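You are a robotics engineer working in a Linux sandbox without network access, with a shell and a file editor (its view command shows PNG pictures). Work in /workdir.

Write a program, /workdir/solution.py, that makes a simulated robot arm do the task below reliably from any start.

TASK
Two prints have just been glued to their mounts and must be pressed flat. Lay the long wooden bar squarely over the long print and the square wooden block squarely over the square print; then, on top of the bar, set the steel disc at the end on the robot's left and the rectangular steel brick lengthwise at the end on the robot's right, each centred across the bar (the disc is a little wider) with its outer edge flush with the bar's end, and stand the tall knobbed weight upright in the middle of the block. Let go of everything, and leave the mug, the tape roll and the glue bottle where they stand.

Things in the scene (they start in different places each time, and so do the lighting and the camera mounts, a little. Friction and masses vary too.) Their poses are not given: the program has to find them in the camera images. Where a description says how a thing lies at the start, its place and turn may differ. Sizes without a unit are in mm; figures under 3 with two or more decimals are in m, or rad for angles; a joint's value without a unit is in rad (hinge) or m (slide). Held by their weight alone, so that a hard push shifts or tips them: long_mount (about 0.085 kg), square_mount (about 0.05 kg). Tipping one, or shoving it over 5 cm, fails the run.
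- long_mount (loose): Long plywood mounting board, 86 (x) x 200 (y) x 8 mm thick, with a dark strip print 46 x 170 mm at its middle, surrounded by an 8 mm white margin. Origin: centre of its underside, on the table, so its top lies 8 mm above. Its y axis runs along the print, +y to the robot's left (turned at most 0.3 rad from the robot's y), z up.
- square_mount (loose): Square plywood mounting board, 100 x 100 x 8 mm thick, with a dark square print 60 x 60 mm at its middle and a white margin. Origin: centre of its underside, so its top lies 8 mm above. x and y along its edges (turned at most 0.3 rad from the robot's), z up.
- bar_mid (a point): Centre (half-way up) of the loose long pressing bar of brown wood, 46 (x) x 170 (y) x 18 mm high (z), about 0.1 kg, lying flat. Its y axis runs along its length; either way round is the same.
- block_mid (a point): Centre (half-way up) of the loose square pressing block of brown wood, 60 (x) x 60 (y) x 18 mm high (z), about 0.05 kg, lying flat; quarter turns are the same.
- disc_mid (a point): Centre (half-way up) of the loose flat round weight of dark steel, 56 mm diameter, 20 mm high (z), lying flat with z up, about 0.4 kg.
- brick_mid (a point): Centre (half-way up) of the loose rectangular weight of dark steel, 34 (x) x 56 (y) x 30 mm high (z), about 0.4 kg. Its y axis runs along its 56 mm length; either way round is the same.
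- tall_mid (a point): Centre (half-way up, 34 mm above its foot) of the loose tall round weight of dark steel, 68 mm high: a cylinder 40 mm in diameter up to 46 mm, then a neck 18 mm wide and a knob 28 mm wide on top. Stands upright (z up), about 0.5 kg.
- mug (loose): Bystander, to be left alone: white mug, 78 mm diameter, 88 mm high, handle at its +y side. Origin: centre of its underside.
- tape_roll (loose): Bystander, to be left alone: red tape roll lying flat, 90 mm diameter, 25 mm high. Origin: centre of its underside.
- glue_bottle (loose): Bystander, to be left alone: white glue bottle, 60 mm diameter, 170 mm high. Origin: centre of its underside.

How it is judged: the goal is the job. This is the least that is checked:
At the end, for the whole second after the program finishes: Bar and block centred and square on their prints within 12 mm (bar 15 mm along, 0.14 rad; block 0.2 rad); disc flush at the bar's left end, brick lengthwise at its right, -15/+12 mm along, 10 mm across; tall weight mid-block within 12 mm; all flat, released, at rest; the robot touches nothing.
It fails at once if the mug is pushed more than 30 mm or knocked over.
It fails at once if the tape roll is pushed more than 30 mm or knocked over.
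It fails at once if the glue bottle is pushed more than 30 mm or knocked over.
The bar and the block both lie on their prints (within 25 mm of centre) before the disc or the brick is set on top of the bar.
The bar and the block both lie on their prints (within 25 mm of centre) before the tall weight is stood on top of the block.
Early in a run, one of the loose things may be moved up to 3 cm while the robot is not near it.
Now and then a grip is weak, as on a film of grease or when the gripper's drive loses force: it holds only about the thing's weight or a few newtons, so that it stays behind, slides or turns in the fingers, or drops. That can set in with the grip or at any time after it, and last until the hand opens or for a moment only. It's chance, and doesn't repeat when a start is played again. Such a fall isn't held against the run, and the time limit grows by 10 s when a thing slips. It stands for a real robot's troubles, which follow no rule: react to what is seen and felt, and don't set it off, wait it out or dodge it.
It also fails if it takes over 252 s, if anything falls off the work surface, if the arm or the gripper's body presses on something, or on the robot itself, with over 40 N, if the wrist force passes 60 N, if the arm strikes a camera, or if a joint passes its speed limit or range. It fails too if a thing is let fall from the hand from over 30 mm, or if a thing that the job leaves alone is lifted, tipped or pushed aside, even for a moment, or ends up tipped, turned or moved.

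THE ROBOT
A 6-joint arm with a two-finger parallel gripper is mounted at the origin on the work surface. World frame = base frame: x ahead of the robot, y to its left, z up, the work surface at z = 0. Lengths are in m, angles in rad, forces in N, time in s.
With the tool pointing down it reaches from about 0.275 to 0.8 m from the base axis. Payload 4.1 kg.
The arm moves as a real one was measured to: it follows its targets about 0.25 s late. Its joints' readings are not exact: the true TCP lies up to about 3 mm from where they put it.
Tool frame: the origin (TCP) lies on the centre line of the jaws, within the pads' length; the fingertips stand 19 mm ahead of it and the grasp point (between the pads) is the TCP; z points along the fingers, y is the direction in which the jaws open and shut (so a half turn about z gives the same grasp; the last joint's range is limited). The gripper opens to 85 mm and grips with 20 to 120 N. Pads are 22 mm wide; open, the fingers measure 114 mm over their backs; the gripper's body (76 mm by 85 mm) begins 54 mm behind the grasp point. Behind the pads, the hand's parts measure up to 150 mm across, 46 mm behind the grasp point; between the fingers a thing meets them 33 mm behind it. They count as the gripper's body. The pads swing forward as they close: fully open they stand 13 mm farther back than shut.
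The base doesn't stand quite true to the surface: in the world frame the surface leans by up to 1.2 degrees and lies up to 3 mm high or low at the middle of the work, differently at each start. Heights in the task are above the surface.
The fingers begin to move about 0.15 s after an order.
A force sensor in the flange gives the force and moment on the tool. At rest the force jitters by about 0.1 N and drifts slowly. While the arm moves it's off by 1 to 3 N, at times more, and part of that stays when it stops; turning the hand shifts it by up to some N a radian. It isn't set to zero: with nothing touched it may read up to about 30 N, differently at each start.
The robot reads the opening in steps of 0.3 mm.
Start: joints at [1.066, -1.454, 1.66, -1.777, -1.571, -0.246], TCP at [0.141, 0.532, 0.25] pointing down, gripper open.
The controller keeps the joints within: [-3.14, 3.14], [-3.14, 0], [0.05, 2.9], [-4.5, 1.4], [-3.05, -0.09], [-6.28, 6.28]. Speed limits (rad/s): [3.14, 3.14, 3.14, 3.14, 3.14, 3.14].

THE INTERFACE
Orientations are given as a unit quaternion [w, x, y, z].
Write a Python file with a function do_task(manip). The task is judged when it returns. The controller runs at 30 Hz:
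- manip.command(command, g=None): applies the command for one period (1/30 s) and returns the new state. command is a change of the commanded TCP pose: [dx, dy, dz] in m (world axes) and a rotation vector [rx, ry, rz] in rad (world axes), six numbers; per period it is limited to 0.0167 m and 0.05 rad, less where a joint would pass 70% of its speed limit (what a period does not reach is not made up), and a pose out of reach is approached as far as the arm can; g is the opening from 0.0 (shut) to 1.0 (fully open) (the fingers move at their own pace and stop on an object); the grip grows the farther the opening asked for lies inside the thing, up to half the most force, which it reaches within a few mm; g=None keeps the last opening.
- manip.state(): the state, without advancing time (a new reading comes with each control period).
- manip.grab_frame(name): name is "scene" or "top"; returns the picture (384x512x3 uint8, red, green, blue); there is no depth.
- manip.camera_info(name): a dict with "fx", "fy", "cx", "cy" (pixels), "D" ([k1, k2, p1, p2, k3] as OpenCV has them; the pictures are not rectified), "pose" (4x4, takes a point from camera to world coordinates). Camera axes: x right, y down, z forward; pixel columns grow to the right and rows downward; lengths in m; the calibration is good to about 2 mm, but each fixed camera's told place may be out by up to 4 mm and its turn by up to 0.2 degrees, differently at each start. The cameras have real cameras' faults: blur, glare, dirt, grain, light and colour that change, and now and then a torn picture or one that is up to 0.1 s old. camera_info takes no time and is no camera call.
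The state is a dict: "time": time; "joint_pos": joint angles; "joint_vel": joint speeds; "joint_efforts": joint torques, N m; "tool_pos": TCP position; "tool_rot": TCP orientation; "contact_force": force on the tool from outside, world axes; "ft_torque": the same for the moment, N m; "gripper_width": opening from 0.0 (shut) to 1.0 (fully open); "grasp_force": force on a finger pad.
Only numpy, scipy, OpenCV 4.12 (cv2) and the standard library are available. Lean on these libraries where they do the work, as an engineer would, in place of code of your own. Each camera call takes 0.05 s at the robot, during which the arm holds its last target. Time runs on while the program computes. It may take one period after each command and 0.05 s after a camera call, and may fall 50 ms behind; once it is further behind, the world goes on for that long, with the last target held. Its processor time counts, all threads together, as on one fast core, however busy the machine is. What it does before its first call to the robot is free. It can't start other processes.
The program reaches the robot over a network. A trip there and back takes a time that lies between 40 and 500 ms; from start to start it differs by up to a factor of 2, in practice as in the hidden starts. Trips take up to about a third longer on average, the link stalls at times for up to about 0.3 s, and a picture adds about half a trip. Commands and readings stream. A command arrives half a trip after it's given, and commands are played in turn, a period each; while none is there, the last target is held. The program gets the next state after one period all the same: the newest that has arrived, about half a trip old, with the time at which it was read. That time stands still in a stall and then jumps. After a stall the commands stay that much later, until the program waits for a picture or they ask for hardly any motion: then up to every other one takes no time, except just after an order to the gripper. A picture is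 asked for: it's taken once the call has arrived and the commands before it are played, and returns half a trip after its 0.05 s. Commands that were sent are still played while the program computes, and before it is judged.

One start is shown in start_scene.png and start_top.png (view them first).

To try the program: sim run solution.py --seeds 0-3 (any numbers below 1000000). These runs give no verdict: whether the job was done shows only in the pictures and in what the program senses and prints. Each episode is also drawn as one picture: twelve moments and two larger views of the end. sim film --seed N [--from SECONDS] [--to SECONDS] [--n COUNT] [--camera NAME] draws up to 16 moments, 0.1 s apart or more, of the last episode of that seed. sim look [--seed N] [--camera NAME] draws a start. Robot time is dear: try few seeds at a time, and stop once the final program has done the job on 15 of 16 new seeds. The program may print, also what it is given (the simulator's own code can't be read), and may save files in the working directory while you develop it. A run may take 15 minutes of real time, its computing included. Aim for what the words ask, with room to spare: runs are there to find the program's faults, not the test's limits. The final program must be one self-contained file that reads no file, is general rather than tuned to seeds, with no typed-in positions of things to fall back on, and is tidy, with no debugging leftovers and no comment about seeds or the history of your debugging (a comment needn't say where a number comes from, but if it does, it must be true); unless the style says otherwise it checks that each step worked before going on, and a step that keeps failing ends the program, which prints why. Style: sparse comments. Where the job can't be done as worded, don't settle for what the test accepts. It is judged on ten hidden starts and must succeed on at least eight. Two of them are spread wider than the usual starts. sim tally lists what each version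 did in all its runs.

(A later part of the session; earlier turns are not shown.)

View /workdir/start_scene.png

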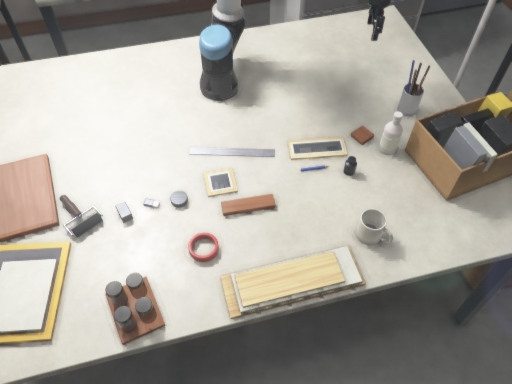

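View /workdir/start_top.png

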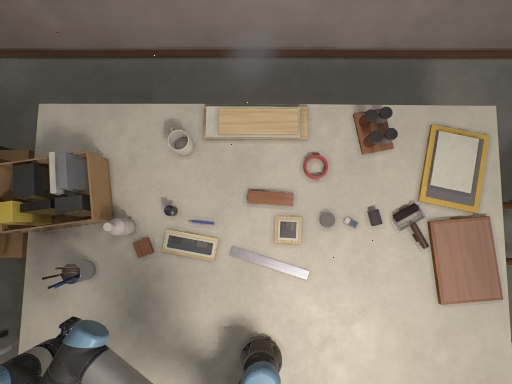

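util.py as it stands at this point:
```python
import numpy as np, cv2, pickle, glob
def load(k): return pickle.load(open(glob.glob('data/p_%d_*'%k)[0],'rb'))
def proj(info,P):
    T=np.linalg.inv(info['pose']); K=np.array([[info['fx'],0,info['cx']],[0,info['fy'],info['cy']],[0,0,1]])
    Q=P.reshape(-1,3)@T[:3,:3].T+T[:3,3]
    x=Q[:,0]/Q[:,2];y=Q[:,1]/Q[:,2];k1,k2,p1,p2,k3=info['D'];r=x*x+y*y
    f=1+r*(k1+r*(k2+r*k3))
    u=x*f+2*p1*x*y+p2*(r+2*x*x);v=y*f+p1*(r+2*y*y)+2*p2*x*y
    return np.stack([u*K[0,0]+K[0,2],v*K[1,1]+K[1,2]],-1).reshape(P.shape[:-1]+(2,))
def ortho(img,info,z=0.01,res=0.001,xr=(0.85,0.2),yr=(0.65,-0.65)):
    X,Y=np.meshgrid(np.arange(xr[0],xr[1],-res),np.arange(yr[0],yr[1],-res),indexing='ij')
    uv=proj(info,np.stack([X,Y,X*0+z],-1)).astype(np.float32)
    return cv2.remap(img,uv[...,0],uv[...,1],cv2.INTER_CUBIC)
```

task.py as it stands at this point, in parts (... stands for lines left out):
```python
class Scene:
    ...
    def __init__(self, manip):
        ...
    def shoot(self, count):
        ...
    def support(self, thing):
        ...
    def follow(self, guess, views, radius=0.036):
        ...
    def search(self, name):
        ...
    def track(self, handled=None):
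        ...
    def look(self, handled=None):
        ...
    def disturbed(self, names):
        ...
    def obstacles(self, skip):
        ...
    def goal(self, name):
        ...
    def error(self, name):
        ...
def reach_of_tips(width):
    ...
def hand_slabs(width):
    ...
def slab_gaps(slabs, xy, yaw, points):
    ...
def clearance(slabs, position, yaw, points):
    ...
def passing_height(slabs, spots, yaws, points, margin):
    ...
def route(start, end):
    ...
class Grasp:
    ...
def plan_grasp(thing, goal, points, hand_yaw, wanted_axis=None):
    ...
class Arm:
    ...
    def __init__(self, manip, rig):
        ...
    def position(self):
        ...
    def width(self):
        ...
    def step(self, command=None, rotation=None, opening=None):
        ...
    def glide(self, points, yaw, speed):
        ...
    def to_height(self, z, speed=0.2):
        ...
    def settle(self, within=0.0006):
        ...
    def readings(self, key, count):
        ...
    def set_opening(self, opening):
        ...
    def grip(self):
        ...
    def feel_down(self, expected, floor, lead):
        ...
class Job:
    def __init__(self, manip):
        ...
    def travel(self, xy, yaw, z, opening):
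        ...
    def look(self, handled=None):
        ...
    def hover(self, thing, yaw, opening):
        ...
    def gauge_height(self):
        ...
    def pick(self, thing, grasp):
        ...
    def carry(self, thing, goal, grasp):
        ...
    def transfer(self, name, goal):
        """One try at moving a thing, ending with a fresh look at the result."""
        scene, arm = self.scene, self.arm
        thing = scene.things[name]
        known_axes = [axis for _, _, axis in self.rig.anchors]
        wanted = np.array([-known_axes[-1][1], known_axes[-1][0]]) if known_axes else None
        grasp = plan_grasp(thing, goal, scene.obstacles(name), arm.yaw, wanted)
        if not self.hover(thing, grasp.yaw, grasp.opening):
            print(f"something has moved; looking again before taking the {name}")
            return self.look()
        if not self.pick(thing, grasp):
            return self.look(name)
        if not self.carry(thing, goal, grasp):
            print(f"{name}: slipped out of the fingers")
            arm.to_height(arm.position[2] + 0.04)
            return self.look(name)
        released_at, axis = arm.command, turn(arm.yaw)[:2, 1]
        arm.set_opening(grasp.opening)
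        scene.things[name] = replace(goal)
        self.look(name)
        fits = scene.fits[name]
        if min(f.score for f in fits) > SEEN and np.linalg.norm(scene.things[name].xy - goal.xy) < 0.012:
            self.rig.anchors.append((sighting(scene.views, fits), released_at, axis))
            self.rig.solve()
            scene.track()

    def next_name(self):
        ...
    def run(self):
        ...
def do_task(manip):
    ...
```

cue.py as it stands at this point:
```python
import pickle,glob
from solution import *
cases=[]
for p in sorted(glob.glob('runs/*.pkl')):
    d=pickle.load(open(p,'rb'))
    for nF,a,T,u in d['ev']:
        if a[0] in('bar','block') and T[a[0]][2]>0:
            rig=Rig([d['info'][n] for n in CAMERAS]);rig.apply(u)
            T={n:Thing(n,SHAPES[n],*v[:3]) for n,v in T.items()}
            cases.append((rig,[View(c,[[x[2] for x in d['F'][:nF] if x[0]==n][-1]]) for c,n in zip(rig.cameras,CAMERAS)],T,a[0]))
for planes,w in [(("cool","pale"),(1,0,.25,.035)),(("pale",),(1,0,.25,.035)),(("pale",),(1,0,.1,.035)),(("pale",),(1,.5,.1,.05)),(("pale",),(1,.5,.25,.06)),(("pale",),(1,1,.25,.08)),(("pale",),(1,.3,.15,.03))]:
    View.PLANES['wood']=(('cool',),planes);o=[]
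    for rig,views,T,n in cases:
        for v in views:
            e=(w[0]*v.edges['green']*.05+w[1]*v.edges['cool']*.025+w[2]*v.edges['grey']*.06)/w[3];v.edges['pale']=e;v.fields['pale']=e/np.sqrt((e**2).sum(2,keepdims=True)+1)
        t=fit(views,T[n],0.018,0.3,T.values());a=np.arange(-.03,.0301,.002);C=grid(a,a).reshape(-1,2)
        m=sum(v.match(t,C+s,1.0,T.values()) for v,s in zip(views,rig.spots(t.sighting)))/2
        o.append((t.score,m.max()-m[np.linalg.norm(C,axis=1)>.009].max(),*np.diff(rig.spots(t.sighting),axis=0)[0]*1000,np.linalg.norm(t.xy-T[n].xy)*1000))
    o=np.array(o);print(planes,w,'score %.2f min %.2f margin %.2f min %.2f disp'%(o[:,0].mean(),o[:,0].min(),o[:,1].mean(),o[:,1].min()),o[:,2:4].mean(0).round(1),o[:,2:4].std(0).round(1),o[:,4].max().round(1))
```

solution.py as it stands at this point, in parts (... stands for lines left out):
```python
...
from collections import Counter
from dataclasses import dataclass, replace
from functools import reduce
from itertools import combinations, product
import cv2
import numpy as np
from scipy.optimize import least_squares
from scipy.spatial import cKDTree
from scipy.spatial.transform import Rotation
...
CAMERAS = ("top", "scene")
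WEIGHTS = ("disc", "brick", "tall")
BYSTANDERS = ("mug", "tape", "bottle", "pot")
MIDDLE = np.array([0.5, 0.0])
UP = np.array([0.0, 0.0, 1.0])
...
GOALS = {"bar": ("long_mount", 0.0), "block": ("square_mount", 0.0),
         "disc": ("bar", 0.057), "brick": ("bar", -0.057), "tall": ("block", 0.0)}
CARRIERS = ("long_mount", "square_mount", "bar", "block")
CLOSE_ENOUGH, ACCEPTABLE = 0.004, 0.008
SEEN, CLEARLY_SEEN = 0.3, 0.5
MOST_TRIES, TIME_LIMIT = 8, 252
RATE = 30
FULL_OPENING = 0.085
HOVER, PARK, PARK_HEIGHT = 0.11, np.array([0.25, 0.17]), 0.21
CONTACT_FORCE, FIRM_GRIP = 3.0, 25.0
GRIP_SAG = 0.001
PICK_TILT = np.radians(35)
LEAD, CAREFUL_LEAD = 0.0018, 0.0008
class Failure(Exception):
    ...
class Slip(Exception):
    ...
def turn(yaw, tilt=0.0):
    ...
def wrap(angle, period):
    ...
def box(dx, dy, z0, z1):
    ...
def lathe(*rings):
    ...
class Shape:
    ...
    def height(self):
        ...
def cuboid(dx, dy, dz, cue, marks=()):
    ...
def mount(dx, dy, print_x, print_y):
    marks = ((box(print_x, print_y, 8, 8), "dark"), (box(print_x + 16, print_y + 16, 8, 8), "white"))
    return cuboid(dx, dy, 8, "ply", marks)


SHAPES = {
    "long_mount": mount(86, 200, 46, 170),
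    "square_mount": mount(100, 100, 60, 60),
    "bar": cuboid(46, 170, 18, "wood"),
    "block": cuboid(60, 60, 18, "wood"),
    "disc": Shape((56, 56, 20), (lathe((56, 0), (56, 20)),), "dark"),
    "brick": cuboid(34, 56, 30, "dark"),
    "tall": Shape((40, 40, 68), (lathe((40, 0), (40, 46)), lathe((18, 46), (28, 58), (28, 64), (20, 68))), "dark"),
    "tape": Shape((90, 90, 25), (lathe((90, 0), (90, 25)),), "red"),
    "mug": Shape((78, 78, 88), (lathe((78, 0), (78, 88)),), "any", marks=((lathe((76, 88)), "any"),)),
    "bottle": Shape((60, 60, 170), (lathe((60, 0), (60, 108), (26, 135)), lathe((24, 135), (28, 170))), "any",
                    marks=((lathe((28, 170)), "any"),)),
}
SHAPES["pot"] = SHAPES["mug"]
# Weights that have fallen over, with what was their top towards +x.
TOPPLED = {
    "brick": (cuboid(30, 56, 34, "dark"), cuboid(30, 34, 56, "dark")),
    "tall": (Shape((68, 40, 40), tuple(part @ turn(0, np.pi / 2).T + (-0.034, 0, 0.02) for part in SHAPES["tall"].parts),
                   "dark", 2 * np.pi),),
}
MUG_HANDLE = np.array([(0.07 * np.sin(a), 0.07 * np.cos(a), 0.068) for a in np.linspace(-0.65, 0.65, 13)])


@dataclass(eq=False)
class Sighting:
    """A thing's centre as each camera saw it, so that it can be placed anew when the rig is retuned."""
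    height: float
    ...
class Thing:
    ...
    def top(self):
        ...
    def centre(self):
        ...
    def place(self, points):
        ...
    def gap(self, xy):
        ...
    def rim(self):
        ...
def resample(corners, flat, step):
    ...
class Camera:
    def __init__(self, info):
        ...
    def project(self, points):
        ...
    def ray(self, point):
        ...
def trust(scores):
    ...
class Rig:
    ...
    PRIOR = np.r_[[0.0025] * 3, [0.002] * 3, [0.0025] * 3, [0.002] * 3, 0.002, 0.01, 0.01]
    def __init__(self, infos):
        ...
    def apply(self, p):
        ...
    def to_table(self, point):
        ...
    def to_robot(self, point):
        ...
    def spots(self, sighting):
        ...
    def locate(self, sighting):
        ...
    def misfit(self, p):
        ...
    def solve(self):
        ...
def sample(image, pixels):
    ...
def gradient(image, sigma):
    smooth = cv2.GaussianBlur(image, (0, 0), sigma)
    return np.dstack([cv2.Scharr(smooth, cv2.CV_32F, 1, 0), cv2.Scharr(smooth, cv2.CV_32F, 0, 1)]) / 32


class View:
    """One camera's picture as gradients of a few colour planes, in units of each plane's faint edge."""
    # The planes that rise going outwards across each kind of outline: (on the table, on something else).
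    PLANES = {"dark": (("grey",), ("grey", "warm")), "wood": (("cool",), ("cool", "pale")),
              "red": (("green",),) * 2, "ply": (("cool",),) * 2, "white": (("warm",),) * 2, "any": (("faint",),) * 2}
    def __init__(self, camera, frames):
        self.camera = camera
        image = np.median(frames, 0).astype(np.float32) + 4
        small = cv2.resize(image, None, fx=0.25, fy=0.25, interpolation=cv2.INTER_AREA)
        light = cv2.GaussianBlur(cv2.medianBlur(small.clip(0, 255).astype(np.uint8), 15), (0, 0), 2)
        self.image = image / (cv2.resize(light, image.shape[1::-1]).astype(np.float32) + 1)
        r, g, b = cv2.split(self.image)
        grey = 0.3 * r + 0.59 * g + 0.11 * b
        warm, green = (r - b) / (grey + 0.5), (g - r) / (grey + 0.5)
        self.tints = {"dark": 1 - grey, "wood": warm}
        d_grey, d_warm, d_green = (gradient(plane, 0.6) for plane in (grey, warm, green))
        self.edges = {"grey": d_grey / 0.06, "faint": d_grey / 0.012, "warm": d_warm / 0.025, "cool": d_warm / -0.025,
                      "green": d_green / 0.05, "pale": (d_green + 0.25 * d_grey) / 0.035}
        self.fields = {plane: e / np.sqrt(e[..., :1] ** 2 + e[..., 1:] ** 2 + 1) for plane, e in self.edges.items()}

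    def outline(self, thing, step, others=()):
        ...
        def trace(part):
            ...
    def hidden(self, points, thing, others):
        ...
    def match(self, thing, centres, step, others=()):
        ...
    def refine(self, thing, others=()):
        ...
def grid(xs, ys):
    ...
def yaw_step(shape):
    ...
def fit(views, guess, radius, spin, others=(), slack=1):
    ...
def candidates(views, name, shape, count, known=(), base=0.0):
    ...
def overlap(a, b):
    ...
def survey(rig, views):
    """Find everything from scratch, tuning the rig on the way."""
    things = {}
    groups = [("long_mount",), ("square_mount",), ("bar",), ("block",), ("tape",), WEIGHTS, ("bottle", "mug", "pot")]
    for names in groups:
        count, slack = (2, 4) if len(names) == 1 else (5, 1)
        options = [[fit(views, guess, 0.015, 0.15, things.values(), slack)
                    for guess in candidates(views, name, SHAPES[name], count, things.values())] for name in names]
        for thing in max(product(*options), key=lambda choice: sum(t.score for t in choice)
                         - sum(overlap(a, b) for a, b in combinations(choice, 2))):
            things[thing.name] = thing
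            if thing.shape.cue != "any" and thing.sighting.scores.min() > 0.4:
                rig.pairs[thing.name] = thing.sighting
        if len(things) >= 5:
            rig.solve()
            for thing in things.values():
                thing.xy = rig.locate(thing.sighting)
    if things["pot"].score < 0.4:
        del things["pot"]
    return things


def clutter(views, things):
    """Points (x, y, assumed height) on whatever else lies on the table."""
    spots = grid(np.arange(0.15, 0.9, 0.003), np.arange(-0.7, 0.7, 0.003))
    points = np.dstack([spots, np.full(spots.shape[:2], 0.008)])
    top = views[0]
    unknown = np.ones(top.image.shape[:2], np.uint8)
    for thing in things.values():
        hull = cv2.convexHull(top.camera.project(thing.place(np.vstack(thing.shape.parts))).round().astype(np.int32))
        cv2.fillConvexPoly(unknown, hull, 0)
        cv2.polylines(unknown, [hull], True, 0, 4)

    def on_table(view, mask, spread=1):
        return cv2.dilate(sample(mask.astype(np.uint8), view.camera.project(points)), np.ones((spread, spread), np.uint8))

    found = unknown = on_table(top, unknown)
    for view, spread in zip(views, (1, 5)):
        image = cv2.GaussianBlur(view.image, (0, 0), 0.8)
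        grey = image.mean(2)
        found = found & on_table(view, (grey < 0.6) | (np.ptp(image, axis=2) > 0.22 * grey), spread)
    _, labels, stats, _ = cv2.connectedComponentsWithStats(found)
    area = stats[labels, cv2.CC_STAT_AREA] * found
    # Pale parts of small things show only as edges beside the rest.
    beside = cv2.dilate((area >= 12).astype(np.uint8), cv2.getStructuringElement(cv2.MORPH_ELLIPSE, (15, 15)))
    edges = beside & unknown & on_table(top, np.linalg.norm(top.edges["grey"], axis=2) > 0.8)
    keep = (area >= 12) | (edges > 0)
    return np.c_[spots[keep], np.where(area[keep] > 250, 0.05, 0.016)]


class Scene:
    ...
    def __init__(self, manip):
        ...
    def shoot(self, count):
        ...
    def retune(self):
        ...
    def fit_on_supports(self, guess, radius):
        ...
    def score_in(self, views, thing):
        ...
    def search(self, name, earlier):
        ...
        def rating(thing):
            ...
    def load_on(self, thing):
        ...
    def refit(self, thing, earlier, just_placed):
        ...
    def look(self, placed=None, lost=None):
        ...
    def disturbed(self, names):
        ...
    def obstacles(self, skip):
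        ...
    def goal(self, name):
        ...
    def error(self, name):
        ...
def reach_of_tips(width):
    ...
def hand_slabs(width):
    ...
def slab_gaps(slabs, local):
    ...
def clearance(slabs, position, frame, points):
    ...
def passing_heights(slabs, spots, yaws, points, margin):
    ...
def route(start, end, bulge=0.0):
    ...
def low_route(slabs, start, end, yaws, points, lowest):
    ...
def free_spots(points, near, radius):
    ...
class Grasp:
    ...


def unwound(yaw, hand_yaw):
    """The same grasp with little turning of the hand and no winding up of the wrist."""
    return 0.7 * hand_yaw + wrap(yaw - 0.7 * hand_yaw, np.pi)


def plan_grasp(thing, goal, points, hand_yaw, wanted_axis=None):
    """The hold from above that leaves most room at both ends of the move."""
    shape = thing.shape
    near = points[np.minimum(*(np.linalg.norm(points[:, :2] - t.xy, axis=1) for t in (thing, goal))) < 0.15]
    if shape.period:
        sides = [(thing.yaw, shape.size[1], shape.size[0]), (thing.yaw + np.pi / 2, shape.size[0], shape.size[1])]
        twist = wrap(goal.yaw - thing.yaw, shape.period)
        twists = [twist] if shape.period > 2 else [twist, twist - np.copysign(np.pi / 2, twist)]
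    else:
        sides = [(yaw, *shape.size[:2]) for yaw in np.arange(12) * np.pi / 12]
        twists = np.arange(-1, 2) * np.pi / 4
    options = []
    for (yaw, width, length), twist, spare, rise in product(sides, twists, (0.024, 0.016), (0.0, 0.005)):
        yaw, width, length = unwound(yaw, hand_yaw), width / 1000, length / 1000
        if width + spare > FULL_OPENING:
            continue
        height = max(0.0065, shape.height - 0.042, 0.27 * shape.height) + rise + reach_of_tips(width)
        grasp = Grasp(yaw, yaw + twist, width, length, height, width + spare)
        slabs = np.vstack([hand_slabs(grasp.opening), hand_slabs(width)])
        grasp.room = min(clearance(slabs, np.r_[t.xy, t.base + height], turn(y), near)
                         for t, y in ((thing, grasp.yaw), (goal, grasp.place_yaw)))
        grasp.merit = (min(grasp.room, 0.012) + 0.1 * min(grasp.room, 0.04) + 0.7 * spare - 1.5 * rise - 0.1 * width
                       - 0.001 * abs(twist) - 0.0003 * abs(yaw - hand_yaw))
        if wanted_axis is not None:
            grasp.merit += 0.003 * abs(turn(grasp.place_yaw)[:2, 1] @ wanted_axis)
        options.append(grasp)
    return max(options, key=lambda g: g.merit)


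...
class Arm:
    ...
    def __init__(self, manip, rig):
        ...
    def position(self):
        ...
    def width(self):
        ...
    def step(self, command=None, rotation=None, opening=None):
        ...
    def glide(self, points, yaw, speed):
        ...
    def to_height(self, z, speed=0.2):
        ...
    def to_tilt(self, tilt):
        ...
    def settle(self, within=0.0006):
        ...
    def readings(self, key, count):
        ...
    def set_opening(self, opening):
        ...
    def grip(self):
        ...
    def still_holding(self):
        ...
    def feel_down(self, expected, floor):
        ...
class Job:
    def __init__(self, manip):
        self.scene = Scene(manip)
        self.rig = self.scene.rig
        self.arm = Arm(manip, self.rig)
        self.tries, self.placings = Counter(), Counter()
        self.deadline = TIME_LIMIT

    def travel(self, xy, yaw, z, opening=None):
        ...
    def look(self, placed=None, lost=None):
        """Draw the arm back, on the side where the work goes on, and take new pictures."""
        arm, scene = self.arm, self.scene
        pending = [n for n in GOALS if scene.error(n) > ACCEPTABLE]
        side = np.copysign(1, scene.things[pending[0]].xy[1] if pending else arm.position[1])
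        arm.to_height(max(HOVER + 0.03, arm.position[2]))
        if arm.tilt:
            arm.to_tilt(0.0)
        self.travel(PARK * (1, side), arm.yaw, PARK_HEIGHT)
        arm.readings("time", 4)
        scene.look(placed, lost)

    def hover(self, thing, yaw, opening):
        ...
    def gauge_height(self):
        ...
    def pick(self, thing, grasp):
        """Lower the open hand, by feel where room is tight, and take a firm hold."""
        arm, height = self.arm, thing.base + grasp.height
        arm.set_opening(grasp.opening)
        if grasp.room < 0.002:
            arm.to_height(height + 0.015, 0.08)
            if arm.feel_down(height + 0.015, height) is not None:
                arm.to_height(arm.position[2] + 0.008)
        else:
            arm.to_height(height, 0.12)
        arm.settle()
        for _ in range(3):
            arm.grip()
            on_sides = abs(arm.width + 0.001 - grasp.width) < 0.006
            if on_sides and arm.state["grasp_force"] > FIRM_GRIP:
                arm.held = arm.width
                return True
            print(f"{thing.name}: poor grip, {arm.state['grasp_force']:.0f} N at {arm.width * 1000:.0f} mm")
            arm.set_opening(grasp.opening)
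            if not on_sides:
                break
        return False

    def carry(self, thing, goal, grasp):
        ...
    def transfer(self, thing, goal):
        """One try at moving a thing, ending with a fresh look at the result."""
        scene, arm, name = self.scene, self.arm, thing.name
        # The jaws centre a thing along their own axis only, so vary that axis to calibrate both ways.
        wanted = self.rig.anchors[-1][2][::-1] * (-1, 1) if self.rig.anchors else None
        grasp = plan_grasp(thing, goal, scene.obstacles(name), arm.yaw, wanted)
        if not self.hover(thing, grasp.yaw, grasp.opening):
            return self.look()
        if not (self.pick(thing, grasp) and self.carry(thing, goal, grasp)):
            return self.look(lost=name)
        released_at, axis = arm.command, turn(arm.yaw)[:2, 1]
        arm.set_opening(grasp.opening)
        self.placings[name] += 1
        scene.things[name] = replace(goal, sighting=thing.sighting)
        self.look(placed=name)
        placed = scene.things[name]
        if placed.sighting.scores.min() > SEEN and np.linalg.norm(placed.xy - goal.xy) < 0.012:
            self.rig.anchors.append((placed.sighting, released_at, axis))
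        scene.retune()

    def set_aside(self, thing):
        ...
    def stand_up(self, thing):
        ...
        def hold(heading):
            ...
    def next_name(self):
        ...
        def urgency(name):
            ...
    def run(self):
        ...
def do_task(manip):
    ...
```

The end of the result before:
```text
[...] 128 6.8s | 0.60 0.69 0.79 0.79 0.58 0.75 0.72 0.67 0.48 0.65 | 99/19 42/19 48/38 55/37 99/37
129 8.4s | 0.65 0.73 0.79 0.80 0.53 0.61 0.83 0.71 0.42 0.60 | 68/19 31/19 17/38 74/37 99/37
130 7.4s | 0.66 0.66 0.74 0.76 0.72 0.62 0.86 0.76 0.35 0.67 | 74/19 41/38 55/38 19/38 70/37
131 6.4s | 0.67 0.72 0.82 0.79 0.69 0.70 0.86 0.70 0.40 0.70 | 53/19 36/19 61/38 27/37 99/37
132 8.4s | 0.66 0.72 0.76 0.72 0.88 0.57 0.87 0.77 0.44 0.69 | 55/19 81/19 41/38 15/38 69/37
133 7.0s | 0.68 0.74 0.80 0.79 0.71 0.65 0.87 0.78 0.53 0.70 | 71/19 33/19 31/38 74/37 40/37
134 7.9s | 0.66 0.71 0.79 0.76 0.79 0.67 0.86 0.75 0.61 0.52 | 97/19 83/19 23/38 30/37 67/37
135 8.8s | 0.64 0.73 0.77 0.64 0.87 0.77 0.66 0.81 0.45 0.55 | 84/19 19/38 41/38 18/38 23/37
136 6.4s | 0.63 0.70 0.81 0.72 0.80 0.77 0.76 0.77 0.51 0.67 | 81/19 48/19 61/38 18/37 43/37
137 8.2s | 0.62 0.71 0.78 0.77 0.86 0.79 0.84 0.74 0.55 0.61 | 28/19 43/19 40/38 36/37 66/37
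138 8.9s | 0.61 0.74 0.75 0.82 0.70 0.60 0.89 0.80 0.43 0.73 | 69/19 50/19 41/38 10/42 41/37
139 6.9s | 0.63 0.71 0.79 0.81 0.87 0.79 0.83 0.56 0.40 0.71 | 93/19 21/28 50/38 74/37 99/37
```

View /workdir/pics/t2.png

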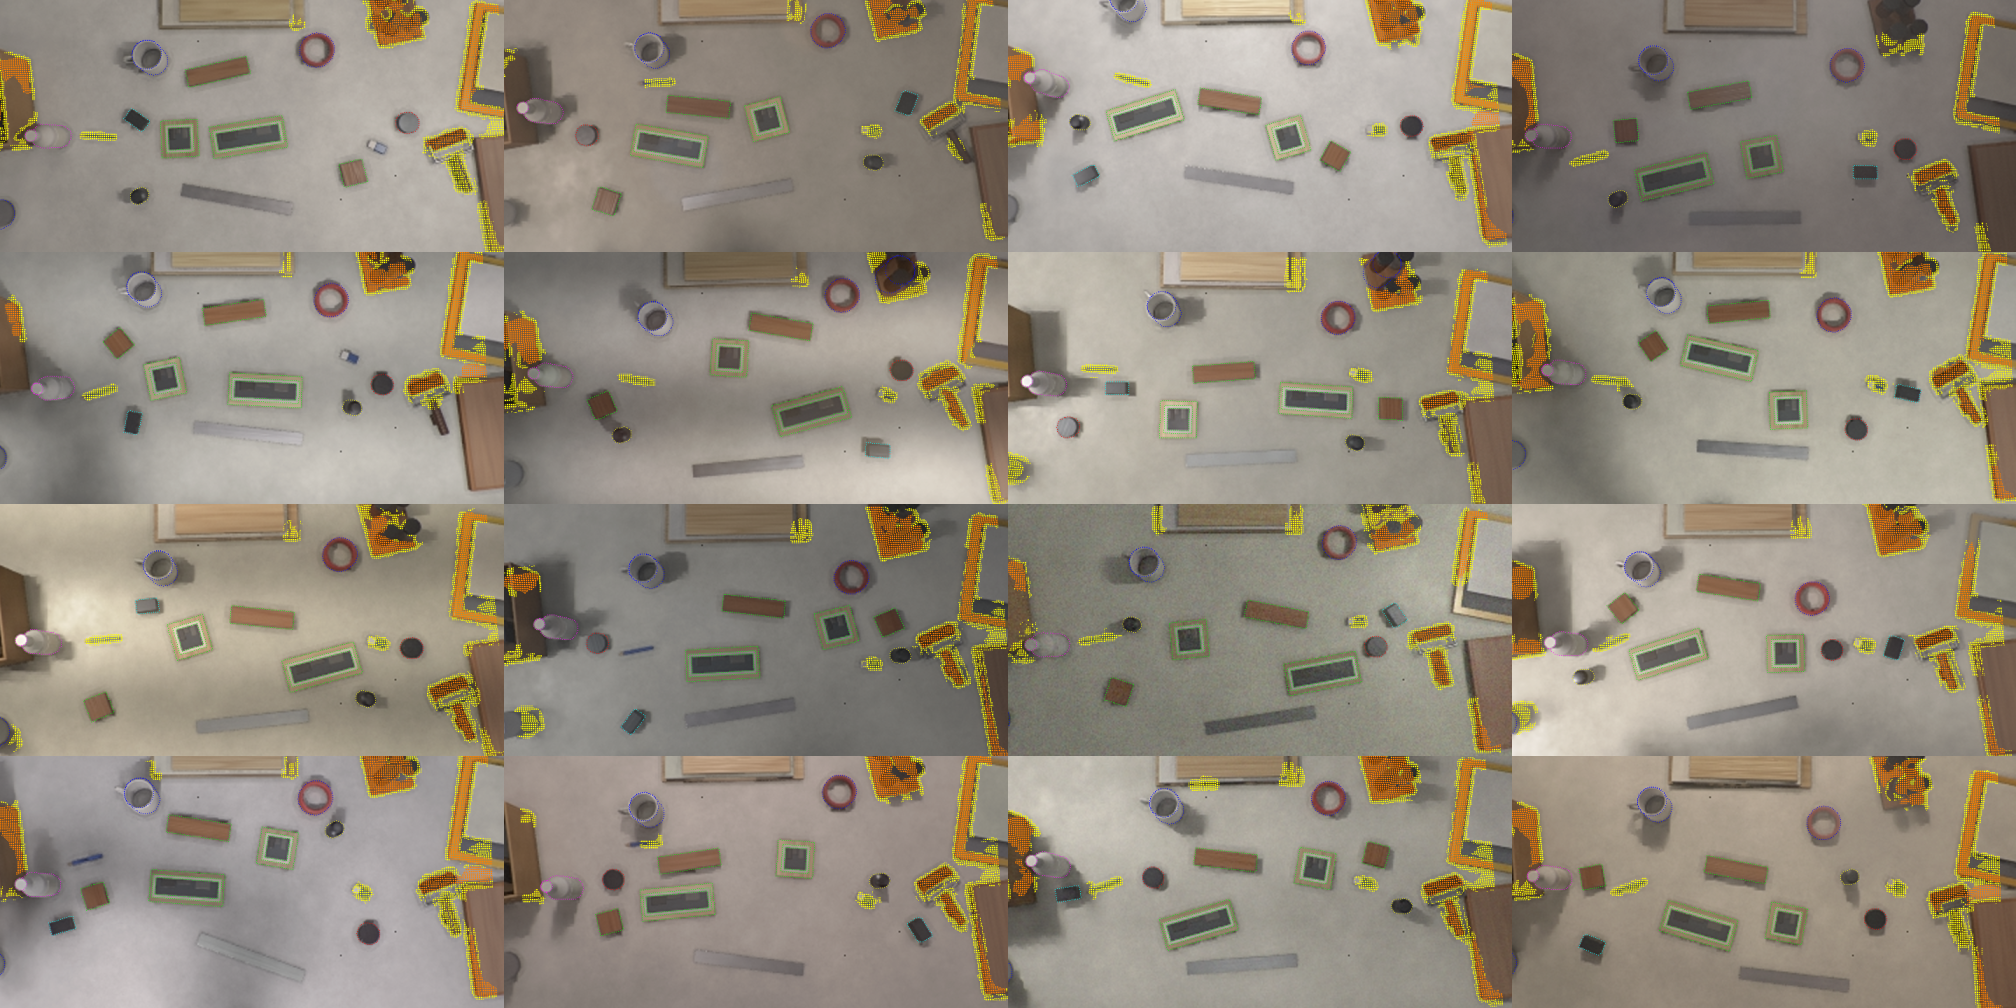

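```bash
cd /workdir; export OMP_NUM_THREADS=1; python3 - <<'E'
s=open('solution.py').read()
def rep(a,b):
    global s
    assert s.count(a)==1,(s.count(a),a)
    s=s.replace(a,b)
rep('(("cool",), ("cool", "pale"))','(("cool",), ("pale",))')
rep('(d_green + 0.25 * d_grey) / 0.035','(d_green - 0.3 * d_warm + 0.15 * d_grey) / 0.03')
rep("zip(views, (1, 5))","zip(views, (1, 7))")
rep("> 0.22 * grey","> 0.15 * grey")
s=s.replace("area >= 12","area >= 8")
rep('''    if things["pot"].score < 0.4:
        del things["pot"]
''','''    doubtful = min(things["mug"], things["pot"], key=lambda t: t.score)
    if doubtful.score < 0.4:
        del things[doubtful.name]
''')
rep('SHAPES["pot"] = SHAPES["mug"]','SHAPES["pot"] = SHAPES["mug"]  # A pen pot can pass for the mug, so both are sought and avoided alike.')
rep('''        if not (self.pick(thing, grasp) and self.carry(thing, goal, grasp)):
            return self.look(lost=name)
''','''        if not self.pick(thing, grasp):
            return self.look(lost=name)
        if name == "brick" and arm.width < grasp.width - 0.0035 < 0.034:
            print("brick: narrower than it should be, so it lies on its side")
            arm.set_opening(grasp.opening)
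            scene.things[name] = replace(thing, shape=TOPPLED[name][0])
            return None
        if not self.carry(thing, goal, grasp):
            return self.look(lost=name)
''')
rep("abs(arm.width + 0.001 - grasp.width) < 0.006","abs(arm.width + 0.002 - grasp.width) < 0.005")
open('solution.py','w').write(s)
E
cat > hookA.py <<'E'

_g=Job.gauge_height
def _stage(self):
    _g(self);sc=self.scene;arm=self.arm
    t=sc.things['tall'];d=np.array([-0.8,0.6])
    self.travel(t.xy-0.04*d,np.arctan2(d[1],d[0]),0.12,0.0);arm.set_opening(0.0);arm.to_height(0.075)
    arm.glide(np.r_[t.xy+0.025*d,0.075],arm.yaw,0.04);arm.readings('time',45);self.look(lost='tall')
    b=sc.things['brick'];self.stand_up(replace(b,shape=cuboid(34,56,30,'dark')))
    print('staged')
Job.gauge_height=_stage
E
cat > hookB.py <<'E'

_tr=Job.transfer;_seen=set();_nn=Job.next_name
def _transfer(self,thing,goal):
    n=thing.name;sc=self.scene
    if n not in _seen:
        _seen.add(n)
        if n=='bar': goal=replace(goal,xy=goal.xy+[0.011,0.006])
        if n=='brick':
            m=sc.things['square_mount'];goal=replace(goal,xy=m.xy+turn(m.yaw)[:2,0]*0.058,base=0.008,yaw=m.yaw+1.0)
            g=plan_grasp(thing,goal,sc.obstacles(n),self.arm.yaw);self.hover(thing,g.yaw,g.opening)
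            if self.pick(thing,g) and self.carry(thing,goal,g): self.arm.set_opening(g.opening)
            return self.look(lost=n)
    return _tr(self,thing,goal)
Job.transfer=_transfer
def _next(self):
    for n in('bar','disc'):
        if n not in _seen: return n
    return _nn(self)
Job.next_name=_next
E
cat solution.py devtail.py hookA.py > devA.py; cat solution.py devtail.py hookB.py > devB.py; (sim run devA.py --seeds 6 > A.log; sim run devB.py --seeds 0 > B.log); cat A.log B.log
```

```text
seed 6: ran (168.52 s, 7.6 s of it while the program computed)
  peaks (forces smoothed over 0.04 s; joint_speed as a share of its limit): {'wrist_N': 24.62, 'joint_speed': 0.67}
  printed:
     12.9 feel 11.1 4.0s
    runs/13537.pkl
     26.0 look 0.62 0.66 0.79 0.74 0.73 0.84 0.78 0.85 0.68 0.44 0.61 | tall (40, 40, 68) d=[ -53.8 -861.2] err 862.9 sc [0.88, 0.83]
     36.3 pick brick [595. 397.] w 54.5/56 open 80 room 36 h 27.0 F 63 twist 1.61
     51.7 feel -1.2 7.4s
     60.9 look 0.62 0.66 0.79 0.74 0.73 0.84 0.70 0.85 0.68 0.44 0.61 | brick (34, 56, 30) d=[ 61.1 307.5] err 313.5 sc [0.7, 0.69]
    staged
     66.4 pick bar [565. -10.] w 44.3/46 open 70 room 76 h 22.3 F 61 twist 0.14
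     74.2 feel 3.3 5.0s
     79.3 look 0.62 0.66 0.69 0.75 0.73 0.82 0.72 0.84 0.68 0.44 0.61 | bar (46, 170, 18) d=[-1.4  0.1] err 1.4 sc [0.68, 0.69]
     85.0 pick block [485. 411.] w 58.3/60 open 84 room 16 h 19.7 F 64 twist -1.03
     94.6 feel 3.0 4.6s
    100.0 look 0.62 0.66 0.69 0.70 0.73 0.84 0.70 0.85 0.68 0.44 0.61 | block (60, 60, 18) d=[ 0.2 -0.4] err 0.5 sc [0.74, 0.67]
    106.3 pick disc [ 569. -275.] w 53.5/56 open 80 room 74 h 20.5 F 63 twist 0.00
    116.7 feel 3.6 5.5s
    122.0 look 0.62 0.66 0.69 0.70 0.73 0.68 0.72 0.85 0.68 0.44 0.61 | disc (56, 56, 20) d=[-1.4 -0.4] err 1.4 sc [0.67, 0.69]
    127.8 pick brick [616. 242.] w 54.8/56 open 80 room 29 h 22.1 F 65 twist 1.13
    138.4 feel 3.6 7.9s
    144.2 look 0.62 0.66 0.69 0.70 0.73 0.68 0.61 0.85 0.68 0.44 0.61 | brick (34, 56, 30) d=[-2.  -0.4] err 2.0 sc [0.71, 0.52]
    150.2 pick tall [ 431. -449.] w 37.6/40 open 64 room 53 h 42.7 F 60 twist 0.00
    161.8 feel 2.1 7.7s
    166.9 look 0.62 0.66 0.69 0.70 0.73 0.68 0.61 0.67 0.68 0.44 0.61 | tall (40, 40, 68) d=[-0.1 -0.2] err 0.2 sc [0.7, 0.64]
    done; offsets seen (mm): {'bar': 1.4, 'block': 0.5, 'disc': 1.5, 'brick': 2.1, 'tall': 0.2}
seed 6 drawn, picture: /workdir/pics/film_16_6.png
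1 run
seed 0: ran (230.39 s, 6.86 s of it while the program computed)
  peaks (forces smoothed over 0.04 s; joint_speed as a share of its limit): {'wrist_N': 36.68, 'joint_speed': 0.41}
  printed:
     15.2 feel 9.0 5.4s
     21.1 pick bar [630.  57.] w 44.3/46 open 70 room 124 h 22.3 F 62 twist -0.45
     29.7 feel 2.9 6.4s
    runs/5020.pkl
     35.9 look 0.58 0.71 0.63 0.67 0.80 0.63 0.75 0.86 0.66 0.58 | bar (46, 170, 18) d=[8.3 6.6] err 10.6 sc [0.64, 0.61]
     42.1 pick disc [442. 324.] w 53.5/56 open 80 room 42 h 20.5 F 62 twist 0.00
     51.1 feel 2.0 7.0s
     57.5 look 0.58 0.72 0.63 0.67 0.80 0.70 0.74 0.86 0.66 0.58 | disc (56, 56, 20) d=[-1.6  1. ] err 1.9 sc [0.72, 0.68]
     63.3 pick disc [460. 183.] w 53.8/56 open 80 room 42 h 20.5 F 61 twist 0.00
     73.0 feel 1.3 7.1s
     79.8 look 0.58 0.71 0.63 0.67 0.80 0.71 0.74 0.86 0.66 0.58 | disc (56, 56, 20) d=[ 99.6 -51.1] err 111.9 sc [0.63, 0.8]
     86.0 pick bar [445. 127.] w 44.3/46 open 70 room 37 h 22.3 F 60 twist -0.00
     94.0 feel 1.5 6.2s
    100.4 look 0.58 0.71 0.70 0.66 0.80 0.71 0.74 0.86 0.66 0.58 | bar (46, 170, 18) d=[ 0.4 -0.2] err 0.5 sc [0.7, 0.71]
    106.6 pick block [600. 332.] w 58.0/60 open 84 room 27 h 19.7 F 65 twist -0.37
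    117.0 feel 2.4 5.8s
    124.1 look 0.58 0.71 0.70 0.76 0.80 0.72 0.75 0.86 0.66 0.58 | block (60, 60, 18) d=[-1.3 -0.1] err 1.3 sc [0.75, 0.77]
    130.2 pick disc [560. 130.] w 53.5/56 open 80 room 51 h 20.5 F 62 twist -0.79
    139.0 feel 2.6 6.9s
    146.2 look 0.58 0.71 0.70 0.76 0.80 0.67 0.75 0.85 0.66 0.58 | disc (56, 56, 20) d=[0.1 0.9] err 0.9 sc [0.68, 0.66]
    164.9 feel none 14.4s
    166.8 pick brick [ 467. -436.] w 32.8/34 open 58 room -2 h 25.5 F 61 twist -0.93
    174.0 feel 19.5 2.8s
    181.0 look 0.58 0.71 0.70 0.76 0.80 0.67 0.62 0.84 0.66 0.58 | brick (34, 56, 30) d=[ 115.4 -188.3] err 220.9 sc [0.74, 0.5]
    187.0 pick brick [ 535. -123.] w 33.1/34 open 58 room 2 h 25.5 F 59 twist -1.37
    196.8 feel 10.3 6.8s
    203.4 look 0.58 0.71 0.70 0.76 0.80 0.67 0.65 0.85 0.66 0.58 | brick (34, 56, 30) d=[-0.7  2.9] err 3.0 sc [0.65, 0.66]
    209.8 pick tall [ 481. -347.] w 37.6/40 open 64 room 109 h 42.7 F 60 twist 0.00
    222.4 feel 2.2 9.5s
    228.7 look 0.58 0.71 0.70 0.76 0.80 0.67 0.65 0.69 0.66 0.58 | tall (40, 40, 68) d=[-0.8  0.5] err 0.9 sc [0.68, 0.69]
    done; offsets seen (mm): {'bar': 0.5, 'block': 1.3, 'disc': 0.9, 'brick': 3.0, 'tall': 0.9}
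seed 0 drawn, picture: /workdir/pics/film_17_0.png
1 run
```

```bash
cd /workdir; sim film --seed 6 --from 16 --to 61 --n 16; sim film --seed 0 --from 172 --to 204 --n 12; python3 - <<'E'
import pickle,numpy as np,cv2
from solution import *
R=[]
for p,k,n in(('13537',0,'tall'),('13537',1,'brick'),('13537',-1,'brick'),('5020',-3,'brick'),('5020',-1,'brick')):
    d=pickle.load(open('runs/%s.pkl'%p,'rb'));nF,a,T,u=d['ev'][k];rig=Rig([d['info'][c] for c in CAMERAS]);rig.apply(u);col=[]
    for c,m in zip(rig.cameras,CAMERAS):
        f=[x[2] for x in d['F'][:nF] if x[0]==m][-1];q=c.project(np.r_[T[n][0],.03]).astype(int)
        col.append(cv2.resize(f[q[1]-28:q[1]+28,q[0]-28:q[0]+28],None,fx=7,fy=7,interpolation=cv2.INTER_CUBIC))
    R.append(np.vstack(col));print(T[n])
cv2.imwrite('pics/a.png',np.hstack(R)[...,::-1])
E
ls -t pics | head -3
```

View /workdir/pics/a.png

```text
picture: /workdir/pics/part_0_6.png
picture: /workdir/pics/part_1_0.png
(array([ 0.42983869, -0.44995822]), np.float64(0.0), 0.0, (40, 40, 68))
(array([0.61405917, 0.24151257]), np.float64(-1.2219886276746241), 0.0, (34, 56, 30))
(array([0.38514866, 0.17865551]), np.float64(-0.0876359521511882), 0.026, (34, 56, 30))
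(array([ 0.53511862, -0.12315274]), np.float64(1.0780914556879047), 0.008, (34, 56, 30))
(array([0.41928915, 0.06797013]), np.float64(-0.3504842965181195), 0.026, (34, 56, 30))
a.png
part_1_0.png
part_0_6.png
```

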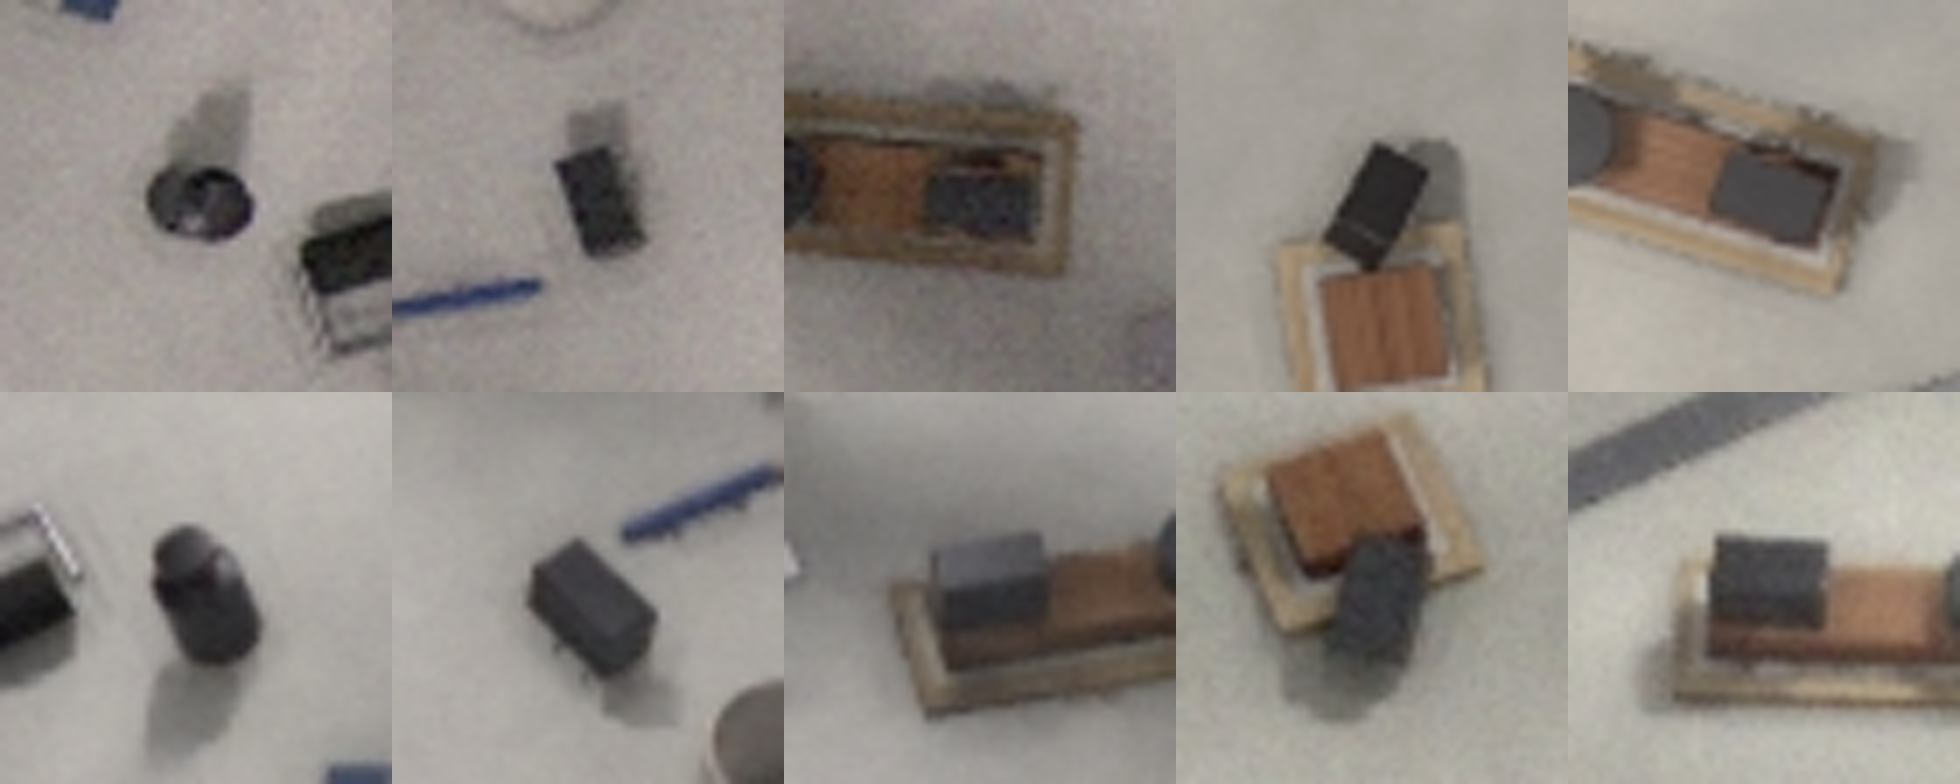

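```bash
cd /workdir; export OMP_NUM_THREADS=1; cat > bs.py <<'E'
import pickle,glob
from solution import *
from util import load
def cmp(views,T,tag):
    b=T['brick'];r=[fit(views,replace(b,shape=s),0.006,0.1,T.values()) for s in(SHAPES['brick'],TOPPLED['brick'][0])]
    print(tag,'base %.0f'%(b.base*1000),(r[0].sighting.scores-r[1].sighting.scores).round(2),round(r[0].score-r[1].score,2))
for p in sorted(glob.glob('runs/*.pkl')):
    d=pickle.load(open(p,'rb'))
    for k,(nF,a,T,u) in enumerate(d['ev']):
        if '13537' in p or k in(0,len(d['ev'])-1):
            rig=Rig([d['info'][n] for n in CAMERAS]);rig.apply(u)
            T={n:Thing(n,SHAPES[n],*v[:3]) for n,v in T.items()}
            cmp([View(c,[[x[2] for x in d['F'][:nF] if x[0]==n][-1]]) for c,n in zip(rig.cameras,CAMERAS)],T,(p,k))
E
python3 bs.py
```

View /workdir/pics/part_0_6.png

```text
('runs/13537.pkl', 0) base 0 [0.   0.03] 0.02
('runs/13537.pkl', 1) base 0 [-0.05 -0.06] -0.05
('runs/13537.pkl', 2) base 0 [-0.05 -0.05] -0.05
('runs/13537.pkl', 3) base 0 [-0.05 -0.06] -0.06
('runs/13537.pkl', 4) base 0 [-0.05 -0.06] -0.05
('runs/13537.pkl', 5) base 26 [-0.04 -0.02] -0.03
('runs/13537.pkl', 6) base 26 [-0.07 -0.02] -0.04
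('runs/21304.pkl', 0) base 0 [-0.02  0.08] 0.03
('runs/21304.pkl', 7) base 26 [0.02 0.  ] 0.01
('runs/26072.pkl', 0) base 0 [-0.01  0.07] 0.08
('runs/26072.pkl', 6) base 26 [ 0.06 -0.  ] 0.04
('runs/5020.pkl', 0) base 0 [0.02 0.01] 0.02
('runs/5020.pkl', 8) base 26 [-0.01 -0.01] -0.01
('runs/61841.pkl', 0) base 0 [0.  0.1] 0.05
('runs/61841.pkl', 4) base 26 [ 0.03 -0.02] 0.01
('runs/86842.pkl', 0) base 0 [0.03 0.03] 0.03
('runs/86842.pkl', 6) base 26 [-0.02 -0.  ] -0.01
```

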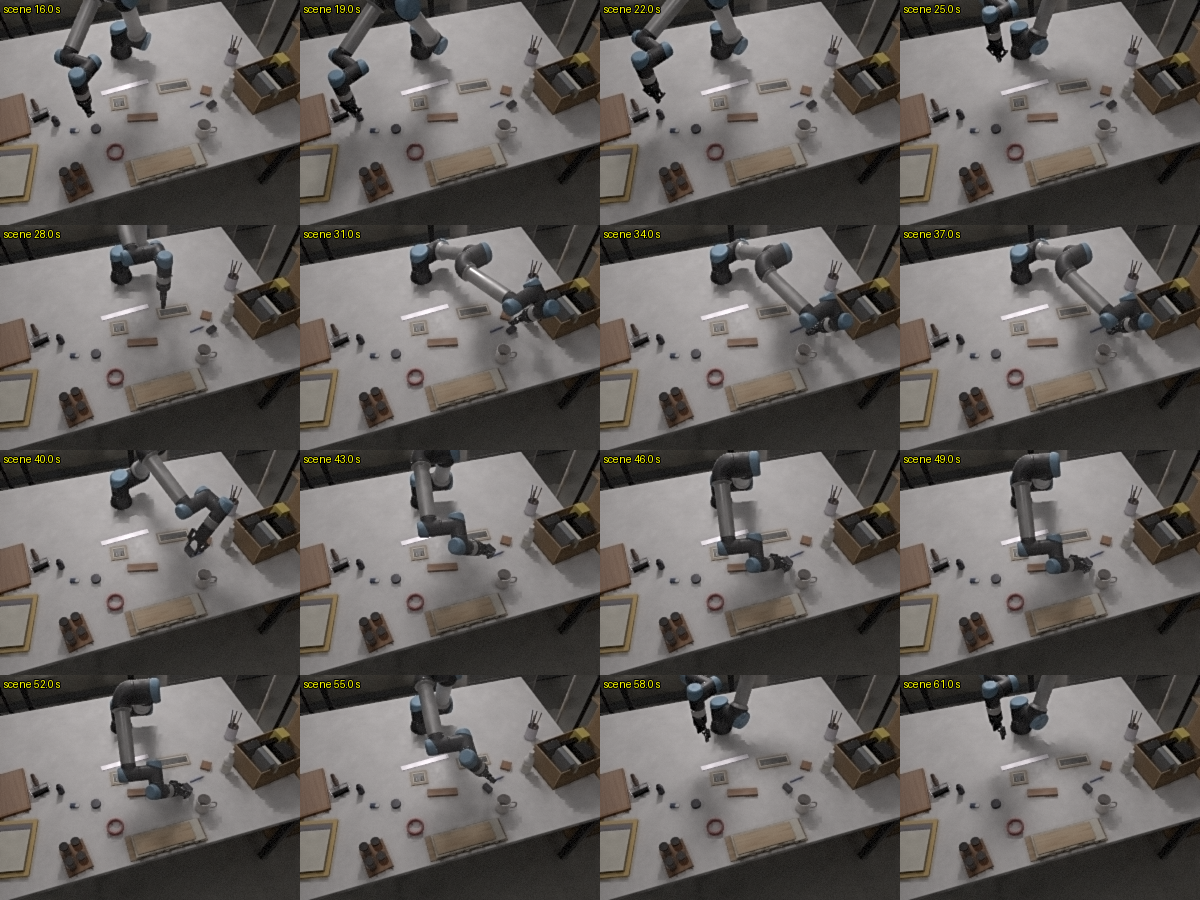

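```bash
cd /workdir; export OMP_NUM_THREADS=1; python3 - <<'E'
s=open('solution.py').read()
def rep(a,b):
    global s
    assert s.count(a)==1,(s.count(a),a)
    s=s.replace(a,b)
rep('''    "brick": (cuboid(30, 56, 34, "dark"), cuboid(30, 34, 56, "dark")),''','''    "brick": (cuboid(30, 34, 56, "dark"),),''')
rep('''MUG_HANDLE =''','''BRICK_ON_SIDE = cuboid(30, 56, 34, "dark")  # Looks like a flat brick; only the jaws can tell.
MUG_HANDLE =''')
rep("shape=TOPPLED[name][0]","shape=BRICK_ON_SIDE")
rep("wanted_axis=None):","wanted_axis=None, narrow=False):")
rep('''- 1.5 * rise - 0.1 * width
                       - 0.001''','''- 1.5 * rise
                       - (0.6 if narrow else 0.1) * width - 0.001''')
rep("arm.yaw, wanted)","arm.yaw, wanted, narrow=name in self.fallen)")
rep("self.deadline = TIME_LIMIT","self.fallen = set()\n        self.deadline = TIME_LIMIT")
rep("        scene.look(placed, lost)","        scene.look(placed, lost)\n        if lost:\n            self.fallen.add(lost)")
open('solution.py','w').write(s)
E
cat > hookA.py <<'E'

def _run(self):
    self.gauge_height();sc=self.scene
    self.stand_up(replace(sc.things['tall'],shape=cuboid(40,40,68,'dark')))
    print('staged tall');self.stand_up(sc.things['tall'])
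    self.stand_up(replace(sc.things['brick'],shape=cuboid(34,56,30,'dark')))
    print('staged brick');self.set_aside(sc.things['brick'])
    if sc.things['brick'].shape is not SHAPES['brick']: self.stand_up(sc.things['brick'])
    self.set_aside(sc.things['brick'])
Job.run=_run
E
cat solution.py devtail.py hookA.py > devA.py; sim run devA.py --seeds 1
```

```text
seed 1: ran (183.67 s, 6.73 s of it while the program computed)
  peaks (forces smoothed over 0.04 s; joint_speed as a share of its limit): {'wrist_N': 15.76, 'joint_speed': 0.45}
  printed:
     15.3 feel 9.5 5.2s
     23.2 pick tall [ 430. -354.] w 37.3/40 open 64 room 57 h 50.0 F 59 twist -3.96
     42.0 feel -3.0 9.9s
    runs/22665.pkl
     51.5 look 0.67 0.70 0.76 0.72 0.76 0.59 0.75 0.79 0.63 0.40 0.61 | tall (68, 40, 40) d=[-119.  -809.9] err inf sc [0.75, 0.82]
    staged tall
     58.2 pick tall [ 410. -414.] w 37.9/40 open 64 room 65 h 27.0 F 60 twist 3.15
     74.0 feel -0.1 7.9s
     83.2 look 0.67 0.70 0.76 0.72 0.76 0.59 0.74 0.85 0.63 0.40 0.61 | tall (40, 40, 68) d=[-186.4 -756.8] err 779.4 sc [0.85, 0.85]
     90.5 pick brick [ 509. -310.] w 54.5/56 open 80 room 36 h 27.0 F 64 twist -4.05
    109.8 feel -3.8 10.3s
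    119.0 look 0.67 0.70 0.76 0.72 0.76 0.59 0.67 0.84 0.63 0.40 0.61 | brick (34, 56, 30) d=[  32.3 -100.2] err 105.3 sc [0.64, 0.69]
    staged brick
    125.6 pick brick [ 583. -234.] w 29.0/34 open 58 room 33 h 25.5 F 61 twist 0.00
    brick: narrower than it should be, so it lies on its side
    134.3 pick brick [ 583. -234.] w 54.5/56 open 80 room 63 h 27.0 F 62 twist -0.10
    146.8 feel 1.5 7.0s
    156.0 look 0.67 0.70 0.76 0.72 0.76 0.59 0.71 0.84 0.63 0.40 0.61 | brick (34, 56, 30) d=[ -35.5 -159.7] err 163.6 sc [0.68, 0.74]
    162.6 pick brick [ 515. -293.] w 32.8/34 open 58 room 44 h 25.5 F 61 twist 0.00
    175.2 feel 0.6 10.2s
    182.0 look 0.67 0.70 0.76 0.72 0.76 0.59 0.74 0.86 0.63 0.40 0.61 | brick (34, 56, 30) d=[ 50.9 -92.4] err 105.5 sc [0.72, 0.76]
seed 1 drawn, picture: /workdir/pics/film_18_1.png
1 run
```

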